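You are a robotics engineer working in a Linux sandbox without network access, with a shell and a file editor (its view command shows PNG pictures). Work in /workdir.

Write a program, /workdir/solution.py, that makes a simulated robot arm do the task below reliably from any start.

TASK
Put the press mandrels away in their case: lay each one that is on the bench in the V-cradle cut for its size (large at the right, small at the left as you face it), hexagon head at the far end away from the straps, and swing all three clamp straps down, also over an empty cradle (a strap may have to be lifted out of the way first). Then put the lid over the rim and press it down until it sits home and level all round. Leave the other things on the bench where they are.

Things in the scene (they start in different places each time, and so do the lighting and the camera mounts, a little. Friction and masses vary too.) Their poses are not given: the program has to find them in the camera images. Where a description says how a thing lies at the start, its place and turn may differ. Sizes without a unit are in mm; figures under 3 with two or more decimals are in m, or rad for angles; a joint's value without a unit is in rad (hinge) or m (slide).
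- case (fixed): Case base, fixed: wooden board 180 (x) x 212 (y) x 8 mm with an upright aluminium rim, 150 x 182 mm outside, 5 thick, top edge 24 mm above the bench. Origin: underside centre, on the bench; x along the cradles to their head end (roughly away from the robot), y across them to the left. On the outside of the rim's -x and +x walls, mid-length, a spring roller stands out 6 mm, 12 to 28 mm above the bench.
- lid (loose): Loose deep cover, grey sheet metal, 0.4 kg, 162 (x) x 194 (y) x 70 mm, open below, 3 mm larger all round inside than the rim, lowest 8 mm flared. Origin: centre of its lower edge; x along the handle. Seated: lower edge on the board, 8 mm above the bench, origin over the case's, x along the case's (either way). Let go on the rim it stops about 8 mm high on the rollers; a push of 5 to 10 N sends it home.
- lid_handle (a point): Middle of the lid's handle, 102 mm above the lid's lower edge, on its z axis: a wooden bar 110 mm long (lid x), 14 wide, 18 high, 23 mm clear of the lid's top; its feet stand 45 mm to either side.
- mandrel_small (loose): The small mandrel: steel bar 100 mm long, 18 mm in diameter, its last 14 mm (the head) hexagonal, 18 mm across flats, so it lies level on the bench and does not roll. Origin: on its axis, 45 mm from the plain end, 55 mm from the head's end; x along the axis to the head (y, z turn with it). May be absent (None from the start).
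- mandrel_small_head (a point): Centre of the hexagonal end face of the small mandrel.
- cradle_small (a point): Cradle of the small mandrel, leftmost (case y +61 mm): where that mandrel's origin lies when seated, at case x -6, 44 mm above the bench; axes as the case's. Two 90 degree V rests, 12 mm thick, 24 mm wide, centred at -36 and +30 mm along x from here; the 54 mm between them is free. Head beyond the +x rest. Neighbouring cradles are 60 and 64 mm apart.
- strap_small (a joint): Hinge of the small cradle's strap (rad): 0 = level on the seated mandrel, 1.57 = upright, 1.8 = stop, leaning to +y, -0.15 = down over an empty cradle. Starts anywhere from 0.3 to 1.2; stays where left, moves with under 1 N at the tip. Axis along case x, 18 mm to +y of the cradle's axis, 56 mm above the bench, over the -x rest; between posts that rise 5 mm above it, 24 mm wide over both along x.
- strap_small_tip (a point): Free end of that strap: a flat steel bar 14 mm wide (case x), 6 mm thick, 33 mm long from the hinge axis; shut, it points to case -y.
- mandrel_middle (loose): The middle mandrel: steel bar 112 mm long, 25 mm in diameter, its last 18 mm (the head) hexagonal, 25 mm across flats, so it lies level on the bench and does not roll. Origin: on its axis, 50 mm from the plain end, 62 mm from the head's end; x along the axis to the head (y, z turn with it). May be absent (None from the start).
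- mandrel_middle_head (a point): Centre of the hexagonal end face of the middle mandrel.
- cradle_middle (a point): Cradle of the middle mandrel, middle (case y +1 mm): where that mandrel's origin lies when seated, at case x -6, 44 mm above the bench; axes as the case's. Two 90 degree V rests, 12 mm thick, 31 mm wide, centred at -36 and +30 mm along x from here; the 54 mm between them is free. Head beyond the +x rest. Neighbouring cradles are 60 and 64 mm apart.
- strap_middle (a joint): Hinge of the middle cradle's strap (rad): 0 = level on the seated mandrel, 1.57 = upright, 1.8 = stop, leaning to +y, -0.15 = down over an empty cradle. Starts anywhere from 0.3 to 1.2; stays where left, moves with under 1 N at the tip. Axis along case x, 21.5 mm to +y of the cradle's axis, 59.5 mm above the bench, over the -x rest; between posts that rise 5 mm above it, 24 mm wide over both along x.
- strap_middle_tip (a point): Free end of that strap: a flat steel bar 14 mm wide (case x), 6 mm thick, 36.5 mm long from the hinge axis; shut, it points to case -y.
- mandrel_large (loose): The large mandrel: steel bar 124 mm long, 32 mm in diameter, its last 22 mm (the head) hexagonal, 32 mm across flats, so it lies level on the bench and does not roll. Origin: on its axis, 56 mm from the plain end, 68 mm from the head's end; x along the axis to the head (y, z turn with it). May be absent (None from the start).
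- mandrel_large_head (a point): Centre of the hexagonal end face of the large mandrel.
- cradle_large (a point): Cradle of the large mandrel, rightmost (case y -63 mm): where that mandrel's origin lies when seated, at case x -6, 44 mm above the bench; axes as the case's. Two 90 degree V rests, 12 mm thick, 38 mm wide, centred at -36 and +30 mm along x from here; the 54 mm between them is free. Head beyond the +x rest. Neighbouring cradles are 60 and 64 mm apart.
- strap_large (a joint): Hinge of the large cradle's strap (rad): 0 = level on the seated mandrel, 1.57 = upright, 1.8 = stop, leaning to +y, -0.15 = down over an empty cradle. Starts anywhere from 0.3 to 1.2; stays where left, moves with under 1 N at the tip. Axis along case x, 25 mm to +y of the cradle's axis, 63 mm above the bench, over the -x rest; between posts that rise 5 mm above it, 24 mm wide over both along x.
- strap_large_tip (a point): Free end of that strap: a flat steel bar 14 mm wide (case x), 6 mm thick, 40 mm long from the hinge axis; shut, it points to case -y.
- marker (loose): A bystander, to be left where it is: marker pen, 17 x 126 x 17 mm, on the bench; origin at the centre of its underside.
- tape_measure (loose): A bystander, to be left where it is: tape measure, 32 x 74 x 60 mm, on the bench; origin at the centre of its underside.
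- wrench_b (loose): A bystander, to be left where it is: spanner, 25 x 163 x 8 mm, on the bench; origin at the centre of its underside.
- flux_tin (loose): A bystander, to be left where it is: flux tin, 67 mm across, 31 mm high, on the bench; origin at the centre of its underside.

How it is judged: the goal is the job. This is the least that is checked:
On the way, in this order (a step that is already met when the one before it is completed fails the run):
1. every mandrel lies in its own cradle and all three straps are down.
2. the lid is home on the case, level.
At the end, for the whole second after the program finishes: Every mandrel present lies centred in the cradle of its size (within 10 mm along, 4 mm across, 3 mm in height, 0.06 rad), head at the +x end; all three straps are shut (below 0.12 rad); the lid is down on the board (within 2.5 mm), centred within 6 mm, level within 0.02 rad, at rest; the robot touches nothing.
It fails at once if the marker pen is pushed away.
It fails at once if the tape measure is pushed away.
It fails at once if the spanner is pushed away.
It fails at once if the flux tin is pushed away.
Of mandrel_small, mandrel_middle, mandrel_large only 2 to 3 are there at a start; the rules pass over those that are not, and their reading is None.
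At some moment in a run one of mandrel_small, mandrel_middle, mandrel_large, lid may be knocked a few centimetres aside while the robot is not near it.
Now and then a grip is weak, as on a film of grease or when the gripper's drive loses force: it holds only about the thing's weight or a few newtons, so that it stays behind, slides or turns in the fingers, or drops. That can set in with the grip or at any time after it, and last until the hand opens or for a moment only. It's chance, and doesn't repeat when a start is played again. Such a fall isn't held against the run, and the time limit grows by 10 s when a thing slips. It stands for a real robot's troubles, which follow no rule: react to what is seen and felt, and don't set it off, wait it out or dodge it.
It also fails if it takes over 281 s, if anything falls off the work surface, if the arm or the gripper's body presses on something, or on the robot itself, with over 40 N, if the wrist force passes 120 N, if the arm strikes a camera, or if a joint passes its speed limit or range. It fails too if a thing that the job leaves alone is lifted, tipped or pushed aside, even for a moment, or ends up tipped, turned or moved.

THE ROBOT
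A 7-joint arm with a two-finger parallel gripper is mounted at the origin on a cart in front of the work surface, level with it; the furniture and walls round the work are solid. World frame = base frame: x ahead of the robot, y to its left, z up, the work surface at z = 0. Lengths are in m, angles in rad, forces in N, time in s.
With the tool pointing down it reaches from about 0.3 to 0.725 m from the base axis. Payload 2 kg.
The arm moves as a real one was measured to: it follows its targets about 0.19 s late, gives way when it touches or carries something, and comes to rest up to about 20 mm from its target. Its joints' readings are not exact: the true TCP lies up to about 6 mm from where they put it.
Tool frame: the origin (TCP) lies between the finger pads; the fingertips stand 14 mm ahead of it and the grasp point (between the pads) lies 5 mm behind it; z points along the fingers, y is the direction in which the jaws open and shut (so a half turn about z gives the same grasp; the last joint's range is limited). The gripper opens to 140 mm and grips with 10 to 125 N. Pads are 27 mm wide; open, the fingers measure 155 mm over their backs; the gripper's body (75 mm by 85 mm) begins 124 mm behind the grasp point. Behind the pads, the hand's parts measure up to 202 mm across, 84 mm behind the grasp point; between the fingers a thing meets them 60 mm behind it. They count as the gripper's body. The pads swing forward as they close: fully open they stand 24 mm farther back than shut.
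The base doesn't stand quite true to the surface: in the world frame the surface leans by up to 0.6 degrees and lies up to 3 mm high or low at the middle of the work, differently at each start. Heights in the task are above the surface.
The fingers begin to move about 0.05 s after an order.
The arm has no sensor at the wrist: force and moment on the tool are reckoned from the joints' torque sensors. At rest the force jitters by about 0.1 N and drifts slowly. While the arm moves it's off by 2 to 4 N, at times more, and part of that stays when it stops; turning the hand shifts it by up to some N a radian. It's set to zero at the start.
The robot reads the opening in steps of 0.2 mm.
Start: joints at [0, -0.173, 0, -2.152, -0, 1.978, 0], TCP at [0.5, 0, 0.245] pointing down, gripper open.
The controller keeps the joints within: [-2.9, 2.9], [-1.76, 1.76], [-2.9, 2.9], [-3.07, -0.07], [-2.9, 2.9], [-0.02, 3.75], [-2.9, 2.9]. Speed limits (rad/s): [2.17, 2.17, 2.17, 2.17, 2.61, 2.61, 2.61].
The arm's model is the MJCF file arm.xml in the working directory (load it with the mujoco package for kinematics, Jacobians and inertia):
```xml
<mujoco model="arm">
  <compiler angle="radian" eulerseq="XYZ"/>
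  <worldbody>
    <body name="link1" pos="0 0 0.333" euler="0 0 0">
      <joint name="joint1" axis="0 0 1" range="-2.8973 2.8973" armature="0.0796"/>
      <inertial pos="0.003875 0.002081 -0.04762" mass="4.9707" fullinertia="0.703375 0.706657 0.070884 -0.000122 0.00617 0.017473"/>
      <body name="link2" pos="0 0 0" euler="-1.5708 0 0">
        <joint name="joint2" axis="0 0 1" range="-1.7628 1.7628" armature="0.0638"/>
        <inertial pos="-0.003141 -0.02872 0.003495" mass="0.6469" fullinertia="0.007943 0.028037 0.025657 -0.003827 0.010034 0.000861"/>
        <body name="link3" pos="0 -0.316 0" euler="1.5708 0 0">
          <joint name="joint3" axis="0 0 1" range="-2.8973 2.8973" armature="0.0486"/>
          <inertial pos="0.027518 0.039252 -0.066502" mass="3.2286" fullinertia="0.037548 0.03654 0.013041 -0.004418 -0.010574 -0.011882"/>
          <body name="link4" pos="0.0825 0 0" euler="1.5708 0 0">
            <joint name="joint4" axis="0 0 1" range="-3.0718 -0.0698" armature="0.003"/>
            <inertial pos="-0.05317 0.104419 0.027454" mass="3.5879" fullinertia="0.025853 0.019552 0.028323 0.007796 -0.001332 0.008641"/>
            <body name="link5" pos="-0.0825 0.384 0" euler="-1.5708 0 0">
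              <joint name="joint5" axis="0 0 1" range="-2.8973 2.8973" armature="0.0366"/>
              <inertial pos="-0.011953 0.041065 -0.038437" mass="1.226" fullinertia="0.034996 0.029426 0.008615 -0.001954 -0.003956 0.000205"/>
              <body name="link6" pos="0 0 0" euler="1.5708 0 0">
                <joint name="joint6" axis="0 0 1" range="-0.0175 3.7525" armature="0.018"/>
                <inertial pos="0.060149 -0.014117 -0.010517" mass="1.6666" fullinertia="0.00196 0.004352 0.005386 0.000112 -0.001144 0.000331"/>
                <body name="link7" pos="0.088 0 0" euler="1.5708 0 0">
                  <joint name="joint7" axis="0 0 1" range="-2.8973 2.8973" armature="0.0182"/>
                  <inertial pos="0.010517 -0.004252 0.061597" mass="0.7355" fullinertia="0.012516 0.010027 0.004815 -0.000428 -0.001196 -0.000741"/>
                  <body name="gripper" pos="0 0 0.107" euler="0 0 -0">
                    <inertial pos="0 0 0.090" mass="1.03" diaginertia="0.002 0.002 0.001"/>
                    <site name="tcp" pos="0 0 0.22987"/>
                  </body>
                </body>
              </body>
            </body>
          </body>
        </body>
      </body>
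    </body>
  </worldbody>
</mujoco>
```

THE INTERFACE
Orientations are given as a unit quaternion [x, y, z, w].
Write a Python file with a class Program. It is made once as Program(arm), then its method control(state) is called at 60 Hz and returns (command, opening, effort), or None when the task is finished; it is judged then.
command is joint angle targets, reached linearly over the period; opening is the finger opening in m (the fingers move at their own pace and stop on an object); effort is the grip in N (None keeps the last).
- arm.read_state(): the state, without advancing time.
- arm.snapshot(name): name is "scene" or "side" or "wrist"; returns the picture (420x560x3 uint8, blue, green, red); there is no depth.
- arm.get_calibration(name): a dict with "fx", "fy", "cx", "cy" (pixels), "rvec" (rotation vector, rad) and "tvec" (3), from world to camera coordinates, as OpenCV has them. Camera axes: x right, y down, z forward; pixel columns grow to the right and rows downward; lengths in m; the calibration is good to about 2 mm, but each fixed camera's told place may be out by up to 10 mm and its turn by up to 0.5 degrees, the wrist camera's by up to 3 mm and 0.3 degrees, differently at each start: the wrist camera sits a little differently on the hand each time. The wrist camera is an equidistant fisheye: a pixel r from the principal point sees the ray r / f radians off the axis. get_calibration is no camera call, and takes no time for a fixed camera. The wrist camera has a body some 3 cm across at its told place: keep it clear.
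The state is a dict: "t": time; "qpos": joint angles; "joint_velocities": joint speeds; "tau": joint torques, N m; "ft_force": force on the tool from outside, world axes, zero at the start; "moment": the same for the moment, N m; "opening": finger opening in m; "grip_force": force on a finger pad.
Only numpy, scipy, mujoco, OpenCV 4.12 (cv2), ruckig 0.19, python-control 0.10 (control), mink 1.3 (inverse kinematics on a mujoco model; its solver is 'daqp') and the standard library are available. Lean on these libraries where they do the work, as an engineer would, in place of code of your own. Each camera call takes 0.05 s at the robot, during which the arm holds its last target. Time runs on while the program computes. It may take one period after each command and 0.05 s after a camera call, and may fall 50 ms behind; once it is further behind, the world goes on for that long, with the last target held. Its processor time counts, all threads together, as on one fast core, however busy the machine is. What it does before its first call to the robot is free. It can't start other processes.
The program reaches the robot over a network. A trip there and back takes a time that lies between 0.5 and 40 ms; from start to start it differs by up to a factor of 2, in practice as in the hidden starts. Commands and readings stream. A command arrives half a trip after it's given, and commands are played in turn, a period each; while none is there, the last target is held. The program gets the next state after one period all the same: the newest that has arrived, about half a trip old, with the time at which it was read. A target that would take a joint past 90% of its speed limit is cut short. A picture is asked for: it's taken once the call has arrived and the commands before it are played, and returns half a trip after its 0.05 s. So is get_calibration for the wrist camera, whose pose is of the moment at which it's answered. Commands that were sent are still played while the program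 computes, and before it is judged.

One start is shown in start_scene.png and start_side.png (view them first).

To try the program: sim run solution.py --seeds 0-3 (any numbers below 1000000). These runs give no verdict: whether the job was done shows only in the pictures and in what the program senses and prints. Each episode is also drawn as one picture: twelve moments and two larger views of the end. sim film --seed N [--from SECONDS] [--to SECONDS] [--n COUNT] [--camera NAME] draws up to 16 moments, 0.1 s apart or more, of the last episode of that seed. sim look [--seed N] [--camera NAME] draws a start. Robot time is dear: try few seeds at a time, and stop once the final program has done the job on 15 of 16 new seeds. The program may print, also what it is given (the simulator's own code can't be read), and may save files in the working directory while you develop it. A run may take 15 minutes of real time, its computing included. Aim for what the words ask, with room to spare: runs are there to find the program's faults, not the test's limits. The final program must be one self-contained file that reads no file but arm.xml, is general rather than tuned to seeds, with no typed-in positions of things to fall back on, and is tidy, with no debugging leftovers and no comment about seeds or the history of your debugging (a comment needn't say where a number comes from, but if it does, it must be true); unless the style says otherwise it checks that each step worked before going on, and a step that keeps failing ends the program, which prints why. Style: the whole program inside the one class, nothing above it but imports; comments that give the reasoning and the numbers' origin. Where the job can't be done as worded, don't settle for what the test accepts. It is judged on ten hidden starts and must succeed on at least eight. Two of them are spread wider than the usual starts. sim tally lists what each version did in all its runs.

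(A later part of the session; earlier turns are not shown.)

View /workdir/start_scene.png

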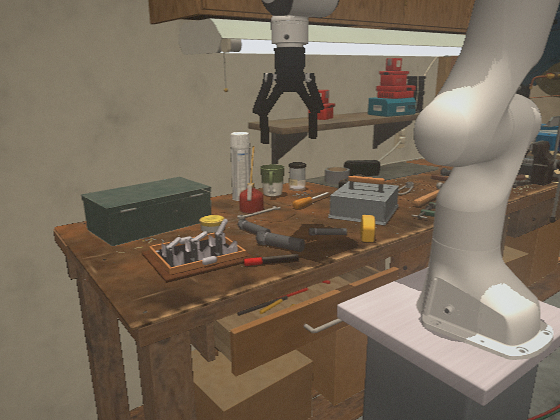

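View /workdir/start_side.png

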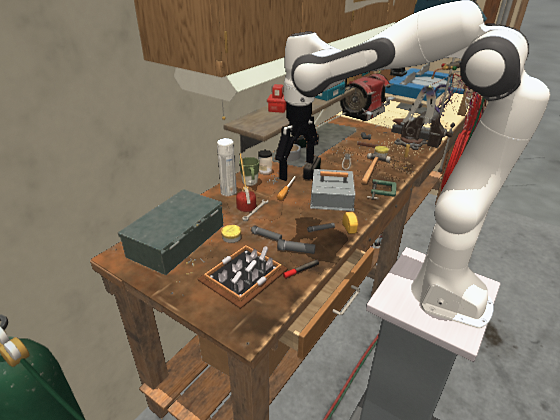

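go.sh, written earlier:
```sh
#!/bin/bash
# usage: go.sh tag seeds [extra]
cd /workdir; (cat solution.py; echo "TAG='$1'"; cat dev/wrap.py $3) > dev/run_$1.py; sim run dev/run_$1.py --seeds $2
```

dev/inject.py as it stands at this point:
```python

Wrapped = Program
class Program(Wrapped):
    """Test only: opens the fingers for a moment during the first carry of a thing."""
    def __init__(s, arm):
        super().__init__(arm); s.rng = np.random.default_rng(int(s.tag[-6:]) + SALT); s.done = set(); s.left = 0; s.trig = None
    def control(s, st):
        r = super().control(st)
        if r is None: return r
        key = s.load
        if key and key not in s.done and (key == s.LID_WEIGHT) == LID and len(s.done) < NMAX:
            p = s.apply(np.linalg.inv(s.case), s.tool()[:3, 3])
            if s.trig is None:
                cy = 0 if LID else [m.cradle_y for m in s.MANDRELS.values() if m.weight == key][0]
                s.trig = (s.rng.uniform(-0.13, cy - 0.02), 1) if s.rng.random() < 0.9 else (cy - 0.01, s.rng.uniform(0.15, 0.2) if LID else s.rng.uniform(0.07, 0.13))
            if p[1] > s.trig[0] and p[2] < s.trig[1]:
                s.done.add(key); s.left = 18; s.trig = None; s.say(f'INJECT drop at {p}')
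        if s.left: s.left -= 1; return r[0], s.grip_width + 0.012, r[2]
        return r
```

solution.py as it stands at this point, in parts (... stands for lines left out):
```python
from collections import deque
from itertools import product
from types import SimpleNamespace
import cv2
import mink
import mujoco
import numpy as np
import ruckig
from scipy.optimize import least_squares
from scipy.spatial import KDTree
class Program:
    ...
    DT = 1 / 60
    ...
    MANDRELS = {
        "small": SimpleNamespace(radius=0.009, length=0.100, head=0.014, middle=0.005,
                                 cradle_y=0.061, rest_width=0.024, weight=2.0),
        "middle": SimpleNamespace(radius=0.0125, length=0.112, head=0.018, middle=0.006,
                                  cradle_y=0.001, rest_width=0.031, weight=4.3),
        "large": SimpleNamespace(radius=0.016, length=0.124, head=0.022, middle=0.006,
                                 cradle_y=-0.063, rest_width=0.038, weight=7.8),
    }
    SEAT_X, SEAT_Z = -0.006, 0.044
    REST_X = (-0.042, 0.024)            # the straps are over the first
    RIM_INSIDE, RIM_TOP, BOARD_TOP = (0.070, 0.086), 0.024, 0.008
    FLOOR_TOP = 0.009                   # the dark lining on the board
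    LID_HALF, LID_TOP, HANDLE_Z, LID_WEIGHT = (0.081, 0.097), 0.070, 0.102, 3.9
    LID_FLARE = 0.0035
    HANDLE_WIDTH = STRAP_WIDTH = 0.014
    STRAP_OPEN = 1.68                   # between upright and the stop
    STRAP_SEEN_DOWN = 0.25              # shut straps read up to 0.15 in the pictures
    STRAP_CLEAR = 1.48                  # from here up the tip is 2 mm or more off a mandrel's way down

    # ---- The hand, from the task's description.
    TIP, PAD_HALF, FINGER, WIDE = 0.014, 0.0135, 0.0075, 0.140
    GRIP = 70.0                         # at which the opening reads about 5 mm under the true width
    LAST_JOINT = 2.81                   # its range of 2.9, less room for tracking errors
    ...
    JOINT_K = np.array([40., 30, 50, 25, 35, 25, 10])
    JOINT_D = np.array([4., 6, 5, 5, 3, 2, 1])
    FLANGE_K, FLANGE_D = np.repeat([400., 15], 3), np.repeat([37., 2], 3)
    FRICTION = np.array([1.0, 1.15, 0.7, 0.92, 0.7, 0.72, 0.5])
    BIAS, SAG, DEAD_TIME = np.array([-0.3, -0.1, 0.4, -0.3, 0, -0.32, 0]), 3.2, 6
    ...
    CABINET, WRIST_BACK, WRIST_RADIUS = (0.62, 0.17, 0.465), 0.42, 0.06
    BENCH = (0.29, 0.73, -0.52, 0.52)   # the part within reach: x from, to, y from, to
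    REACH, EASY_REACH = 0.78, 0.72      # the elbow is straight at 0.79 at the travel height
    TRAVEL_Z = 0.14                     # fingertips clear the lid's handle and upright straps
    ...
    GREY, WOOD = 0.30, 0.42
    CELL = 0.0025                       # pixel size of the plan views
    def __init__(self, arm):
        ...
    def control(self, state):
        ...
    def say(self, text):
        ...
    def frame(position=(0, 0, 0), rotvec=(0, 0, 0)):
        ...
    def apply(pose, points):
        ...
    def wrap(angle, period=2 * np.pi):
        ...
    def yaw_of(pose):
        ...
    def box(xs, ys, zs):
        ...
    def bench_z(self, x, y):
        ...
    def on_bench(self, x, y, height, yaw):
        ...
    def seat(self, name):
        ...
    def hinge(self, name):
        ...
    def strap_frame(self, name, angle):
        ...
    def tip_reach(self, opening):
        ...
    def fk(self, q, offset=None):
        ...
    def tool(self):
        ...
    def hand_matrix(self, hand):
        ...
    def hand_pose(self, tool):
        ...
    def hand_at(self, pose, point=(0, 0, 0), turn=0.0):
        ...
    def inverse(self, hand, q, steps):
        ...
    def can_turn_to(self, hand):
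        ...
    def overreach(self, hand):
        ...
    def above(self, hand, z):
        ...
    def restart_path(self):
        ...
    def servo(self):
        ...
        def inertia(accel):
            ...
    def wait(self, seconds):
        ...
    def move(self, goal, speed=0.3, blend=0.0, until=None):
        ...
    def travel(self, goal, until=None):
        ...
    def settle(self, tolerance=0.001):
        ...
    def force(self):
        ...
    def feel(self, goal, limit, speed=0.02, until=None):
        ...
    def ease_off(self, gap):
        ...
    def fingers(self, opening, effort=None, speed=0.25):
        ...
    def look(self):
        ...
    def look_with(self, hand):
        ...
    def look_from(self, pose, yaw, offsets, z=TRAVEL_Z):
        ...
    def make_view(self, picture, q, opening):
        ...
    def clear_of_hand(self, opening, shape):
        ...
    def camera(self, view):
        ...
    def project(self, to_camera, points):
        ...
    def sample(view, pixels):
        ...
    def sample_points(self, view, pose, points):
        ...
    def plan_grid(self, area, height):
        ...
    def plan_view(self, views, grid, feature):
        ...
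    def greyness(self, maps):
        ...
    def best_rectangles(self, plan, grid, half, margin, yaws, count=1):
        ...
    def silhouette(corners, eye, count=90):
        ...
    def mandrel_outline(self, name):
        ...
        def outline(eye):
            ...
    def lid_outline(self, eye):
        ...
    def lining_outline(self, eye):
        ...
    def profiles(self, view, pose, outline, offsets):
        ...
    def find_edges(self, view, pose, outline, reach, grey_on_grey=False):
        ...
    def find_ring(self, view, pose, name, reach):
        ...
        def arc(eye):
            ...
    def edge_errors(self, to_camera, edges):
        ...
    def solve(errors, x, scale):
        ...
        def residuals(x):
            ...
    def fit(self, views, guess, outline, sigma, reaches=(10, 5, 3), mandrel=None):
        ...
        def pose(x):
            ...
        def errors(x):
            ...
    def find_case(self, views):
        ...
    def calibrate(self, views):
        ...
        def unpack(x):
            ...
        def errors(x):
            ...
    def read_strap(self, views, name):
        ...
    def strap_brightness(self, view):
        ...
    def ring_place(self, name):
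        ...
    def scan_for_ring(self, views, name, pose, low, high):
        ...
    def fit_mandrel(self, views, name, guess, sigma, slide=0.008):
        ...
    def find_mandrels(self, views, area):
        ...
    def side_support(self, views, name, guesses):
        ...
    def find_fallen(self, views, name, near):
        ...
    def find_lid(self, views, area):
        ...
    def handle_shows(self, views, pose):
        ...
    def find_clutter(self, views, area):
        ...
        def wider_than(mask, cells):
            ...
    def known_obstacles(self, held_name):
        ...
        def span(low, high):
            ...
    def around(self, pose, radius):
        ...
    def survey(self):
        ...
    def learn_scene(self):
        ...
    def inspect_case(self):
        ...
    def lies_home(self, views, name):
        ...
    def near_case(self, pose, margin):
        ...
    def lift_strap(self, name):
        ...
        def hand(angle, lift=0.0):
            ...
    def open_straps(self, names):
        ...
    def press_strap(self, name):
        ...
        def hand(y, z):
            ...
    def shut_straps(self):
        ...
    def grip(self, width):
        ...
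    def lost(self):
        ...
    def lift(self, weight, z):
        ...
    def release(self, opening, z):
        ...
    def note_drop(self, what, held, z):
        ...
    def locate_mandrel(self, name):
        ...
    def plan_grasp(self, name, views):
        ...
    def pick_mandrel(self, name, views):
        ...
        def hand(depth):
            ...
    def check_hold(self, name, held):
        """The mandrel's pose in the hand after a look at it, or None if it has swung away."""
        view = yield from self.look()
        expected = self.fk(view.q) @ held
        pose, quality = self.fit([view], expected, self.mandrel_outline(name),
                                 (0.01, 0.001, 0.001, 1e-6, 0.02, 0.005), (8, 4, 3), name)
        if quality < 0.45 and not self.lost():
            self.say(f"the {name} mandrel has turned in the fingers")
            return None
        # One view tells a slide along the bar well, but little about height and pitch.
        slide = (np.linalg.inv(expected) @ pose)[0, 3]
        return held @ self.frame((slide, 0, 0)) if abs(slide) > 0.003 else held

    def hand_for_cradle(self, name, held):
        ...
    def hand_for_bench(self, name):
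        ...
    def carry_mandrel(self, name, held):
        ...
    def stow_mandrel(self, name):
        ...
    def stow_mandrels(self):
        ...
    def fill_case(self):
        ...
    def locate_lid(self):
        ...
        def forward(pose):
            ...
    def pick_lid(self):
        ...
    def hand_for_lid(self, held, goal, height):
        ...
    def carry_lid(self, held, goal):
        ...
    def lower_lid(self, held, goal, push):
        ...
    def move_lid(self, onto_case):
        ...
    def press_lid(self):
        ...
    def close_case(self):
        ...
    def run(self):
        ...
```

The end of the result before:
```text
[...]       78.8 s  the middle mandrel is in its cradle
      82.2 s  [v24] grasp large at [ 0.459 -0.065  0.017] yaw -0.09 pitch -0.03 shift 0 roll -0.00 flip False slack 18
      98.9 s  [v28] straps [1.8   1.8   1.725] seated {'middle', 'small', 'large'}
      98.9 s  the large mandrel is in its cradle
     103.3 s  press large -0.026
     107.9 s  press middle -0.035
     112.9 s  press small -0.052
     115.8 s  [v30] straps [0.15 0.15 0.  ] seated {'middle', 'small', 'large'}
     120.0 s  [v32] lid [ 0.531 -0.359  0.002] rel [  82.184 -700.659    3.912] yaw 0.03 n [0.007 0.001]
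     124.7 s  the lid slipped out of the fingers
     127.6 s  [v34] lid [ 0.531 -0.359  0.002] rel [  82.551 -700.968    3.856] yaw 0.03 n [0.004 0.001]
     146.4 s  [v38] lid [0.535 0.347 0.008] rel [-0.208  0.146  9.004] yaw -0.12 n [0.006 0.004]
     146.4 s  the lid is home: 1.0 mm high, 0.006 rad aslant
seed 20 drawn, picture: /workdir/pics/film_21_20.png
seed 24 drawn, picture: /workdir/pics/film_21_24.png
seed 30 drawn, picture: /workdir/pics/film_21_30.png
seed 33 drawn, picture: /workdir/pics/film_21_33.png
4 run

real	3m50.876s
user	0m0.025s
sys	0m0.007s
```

```bash
cd /workdir; python - <<'EOF'
s=open('solution.py').read()
def rep(a,b):
    global s
    assert s.count(a)==1,(a,s.count(a))
    s=s.replace(a,b)
rep("STRAP_SEEN_DOWN = 0.25              # shut straps read up to 0.15 in the pictures","STRAP_SEEN_DOWN = 0.35              # from above, shut straps read up to 0.23; touch is finer")
rep("if abs(slide) > 0.003 else held","if abs(slide) > 0.004 else held")
rep("        # One view tells a slide along the bar well, but little about height and pitch.\n","        # One view tells a slide along the bar to about 3 mm, but little about height and pitch.\n")
open('solution.py','w').write(s)
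EOF
cat > dev/inj_lid2.py <<'EOF'

Wrapped = Program
class Program(Wrapped):
    """Test only: lid alone, let go at several places."""
    trig = None; left = 0
    def control(s, st):
        r = super().control(st)
        if r is None: return r
        if s.load and s.trig:
            p = s.apply(np.linalg.inv(s.case), s.tool()[:3, 3])
            if p[1] > s.trig[0] and p[2] < s.trig[1]: s.trig = None; s.left = 18; s.say(f'INJECT drop at {p}')
        if s.left: s.left -= 1; return r[0], s.grip_width + 0.012, r[2]
        return r
    def press_lid(s):
        s.say('press lid'); yield from super().press_lid()
    def run(s):
        yield from s.learn_scene(); s.mandrels = {}
        yield from s.shut_straps()
        for k, t in enumerate([(-0.01, 0.125), (-0.045, 1), (-0.005, 0.185)]):
            if k: yield from s.move_lid(False)
            s.trig = t
            yield from s.close_case()
EOF
cat > dev/inj_under.py <<'EOF'

Wrapped = Program
class Program(Wrapped):
    """Test only: the first mandrel is laid 12 mm off and the checks are blinded until the lid is in hand."""
    first = True; blind = True
    def plan_grasp(s, n, v):
        g, o = super().plan_grasp(n, v)
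        return (g @ s.frame((-0.014 * np.sign((np.linalg.inv(s.mandrels[n]) @ g)[0, 0]), 0, 0)) if s.first else g), o
    def hand_for_cradle(s, n, h):
        if s.first: h = h.copy(); h[0, 3] = 0
        return super().hand_for_cradle(n, h)
    def lies_home(s, v, n):
        if s.first is True: s.first = False; s.bad = n = 'small' if 'small' in s.mandrels else 'middle'
        if len(v) == 1: s.blind = False
        return super().lies_home(v, n) if not (s.blind and n == s.bad) else True
    def inspect_case(s):
        f = s.first; s.first = f and s.near_case(s.mandrels['small' if 'small' in s.mandrels else 'middle'], 0)
        if f and not s.first:
            s.bad = None; yield from super().inspect_case(); s.first = True
        else:
            if s.first: s.first = False; s.bad = 'small' if 'small' in s.mandrels else 'middle'
            yield from super().inspect_case()
EOF
time dev/go.sh j 12 dev/inj_lid2.py;  time dev/go.sh k 17 dev/inj_under.py
```

```text
seed 12: ran (127.38 s, 2.36 s of it while the program computed)
  peaks (forces smoothed over 0.04 s; joint_speed as a share of its limit): {'wrist_N': 28.0, 'joint_speed': 0.58}
  printed:
    tag j_412137
      12.1 s  cal 0.78 case [0.559 0.326 0.   ] yaw -0.16 n [-0.007 -0.001] dq [-0.     2.644  4.516 -0.048 11.533 -6.707 26.505]
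      12.1 s  mandrels on the bench: small, middle
      18.7 s  press large -0.160
      23.8 s  press middle -0.168
      28.9 s  press small -0.194
      31.7 s  [v8] straps [ 0.075 -0.075 -0.15 ] seated set()
      35.7 s  [v10] lid [ 0.511 -0.28   0.004] rel [  48.162 -606.112    4.152] yaw -0.16 n [-0.004  0.007]
      46.0 s  INJECT drop at [-0.    -0.001  0.125]
      53.7 s  [v14] lid [0.558 0.326 0.01 ] rel [-0.256 -0.061  9.356] yaw -0.16 n [-0.004  0.007]
      53.7 s  the lid is home: 1.4 mm high, 0.008 rad aslant
      69.3 s  [v17] lid [ 0.51  -0.28   0.004] rel [  47.148 -606.493    4.21 ] yaw -0.16 n [-0.006  0.007]
      77.3 s  INJECT drop at [-0.004 -0.041  0.199]
      78.1 s  the lid slipped out of the fingers
      80.7 s  [v21] lid [0.559 0.329 0.01 ] rel [-0.295  2.917 10.067] yaw -0.16 n [0.002 0.015]
      80.7 s  press lid
      89.0 s  [v23] lid [0.559 0.329 0.009] rel [-0.174  3.229  9.076] yaw -0.16 n [-0.003  0.006]
      89.0 s  the lid is home: 1.1 mm high, 0.008 rad aslant
     104.9 s  [v26] lid [ 0.509 -0.28   0.004] rel [  46.91  -606.828    4.256] yaw -0.16 n [-0.003  0.006]
     109.3 s  [v28] straps [ 0.075 -0.15  -0.15 ] seated set()
     113.2 s  [v30] lid [ 0.509 -0.281  0.004] rel [  46.903 -606.973    4.201] yaw -0.16 n [-0.003  0.01 ]
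     122.2 s  INJECT drop at [-0.001 -0.001  0.184]
     122.9 s  the lid slipped out of the fingers
     125.9 s  [v34] lid [0.558 0.325 0.01 ] rel [-0.399 -1.491  9.744] yaw -0.16 n [0.    0.003]
     125.9 s  the lid is home: 1.7 mm high, 0.008 rad aslant
seed 12 drawn, picture: /workdir/pics/film_22_12.png
1 run
seed 17: ran (203.54 s, 5.26 s of it while the program computed)
  peaks (forces smoothed over 0.04 s; joint_speed as a share of its limit): {'wrist_N': 27.79, 'joint_speed': 0.69}
  printed:
    tag k_628206
      11.8 s  cal 0.76 case [0.5   0.265 0.002] yaw 0.13 n [-0.005 -0.009] dq [-0.     2.62   5.845  0.032 10.162 -5.568 26.922]
      11.8 s  mandrels on the bench: middle, large
      25.4 s  [v8] straps [0.975 1.8   1.8  ] seated set()
      28.2 s  [v10] grasp middle at [0.51  0.057 0.013] yaw -1.06 pitch -0.01 shift 0 roll -0.01 flip False slack 18
      44.1 s  [v14] straps [0.975 1.8   1.8  ] seated {'middle'}
      44.1 s  the middle mandrel is in its cradle
      46.9 s  [v16] grasp large at [ 0.363 -0.08   0.016] yaw 0.29 pitch -0.00 shift 0 roll -0.01 flip False slack 18
      63.5 s  [v20] straps [0.975 1.8   1.8  ] seated {'middle', 'large'}
      63.5 s  the large mandrel is in its cradle
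      73.8 s  press large 0.015
      78.4 s  press middle 0.011
      83.1 s  press small -0.097
      86.1 s  [v25] straps [0.075 0.15  0.075] seated {'middle', 'large'}
      89.6 s  [v27] lid [ 0.488 -0.283 -0.001] rel [ -84.001 -541.801    2.197] yaw 0.95 n [-0.001 -0.011]
      96.2 s     home? middle False q 0.80 [12.26   0.714 -0.44 ] [-0.003 -0.003]
      96.2 s  something in the case seems to have moved: putting the lid back
     108.1 s     home? middle False q 0.84 [11.638  0.314  0.713] [ 0.003 -0.   ]
     108.1 s  [v31] straps [0.15  0.15  0.075] seated {'large'}
     111.5 s  [v34] fallen middle [ 0.012  0.001  0.045  1.     0.003 -0.008]
     111.5 s  [v34] grasp middle at [0.511 0.268 0.047] yaw 0.14 pitch -0.00 shift -18 roll 0.00 flip False slack 18
     130.4 s  [v37] straps [0.075 1.425 0.075] seated {'large'}
     138.8 s  [v39] straps [0.15  1.8   0.075] seated {'large'}
     141.8 s  [v41] grasp middle at [0.539 0.007 0.014] yaw 1.56 pitch 0.00 shift -0 roll 0.00 flip False slack 18
     157.8 s  [v45] straps [0.15  1.8   0.075] seated {'middle', 'large'}
     157.8 s  the middle mandrel is in its cradle
     168.2 s  press large 0.015
     172.8 s  press middle 0.013
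     177.5 s  press small -0.092
     180.4 s  [v50] straps [0.15  0.15  0.075] seated {'middle', 'large'}
     183.9 s  [v52] lid [ 0.487 -0.284 -0.001] rel [ -85.204 -542.664    2.139] yaw 0.95 n [-0.004 -0.009]
     202.1 s  [v56] lid [0.5   0.265 0.011] rel [-0.054 -0.504  9.421] yaw 0.13 n [-0.006 -0.007]
     202.1 s  the lid is home: 1.4 mm high, 0.003 rad aslant
seed 17 drawn, picture: /workdir/pics/film_23_17.png
1 run

real	2m26.399s
user	0m0.022s
sys	0m0.012s

real	4m8.741s
user	0m0.023s
sys	0m0.009s
```

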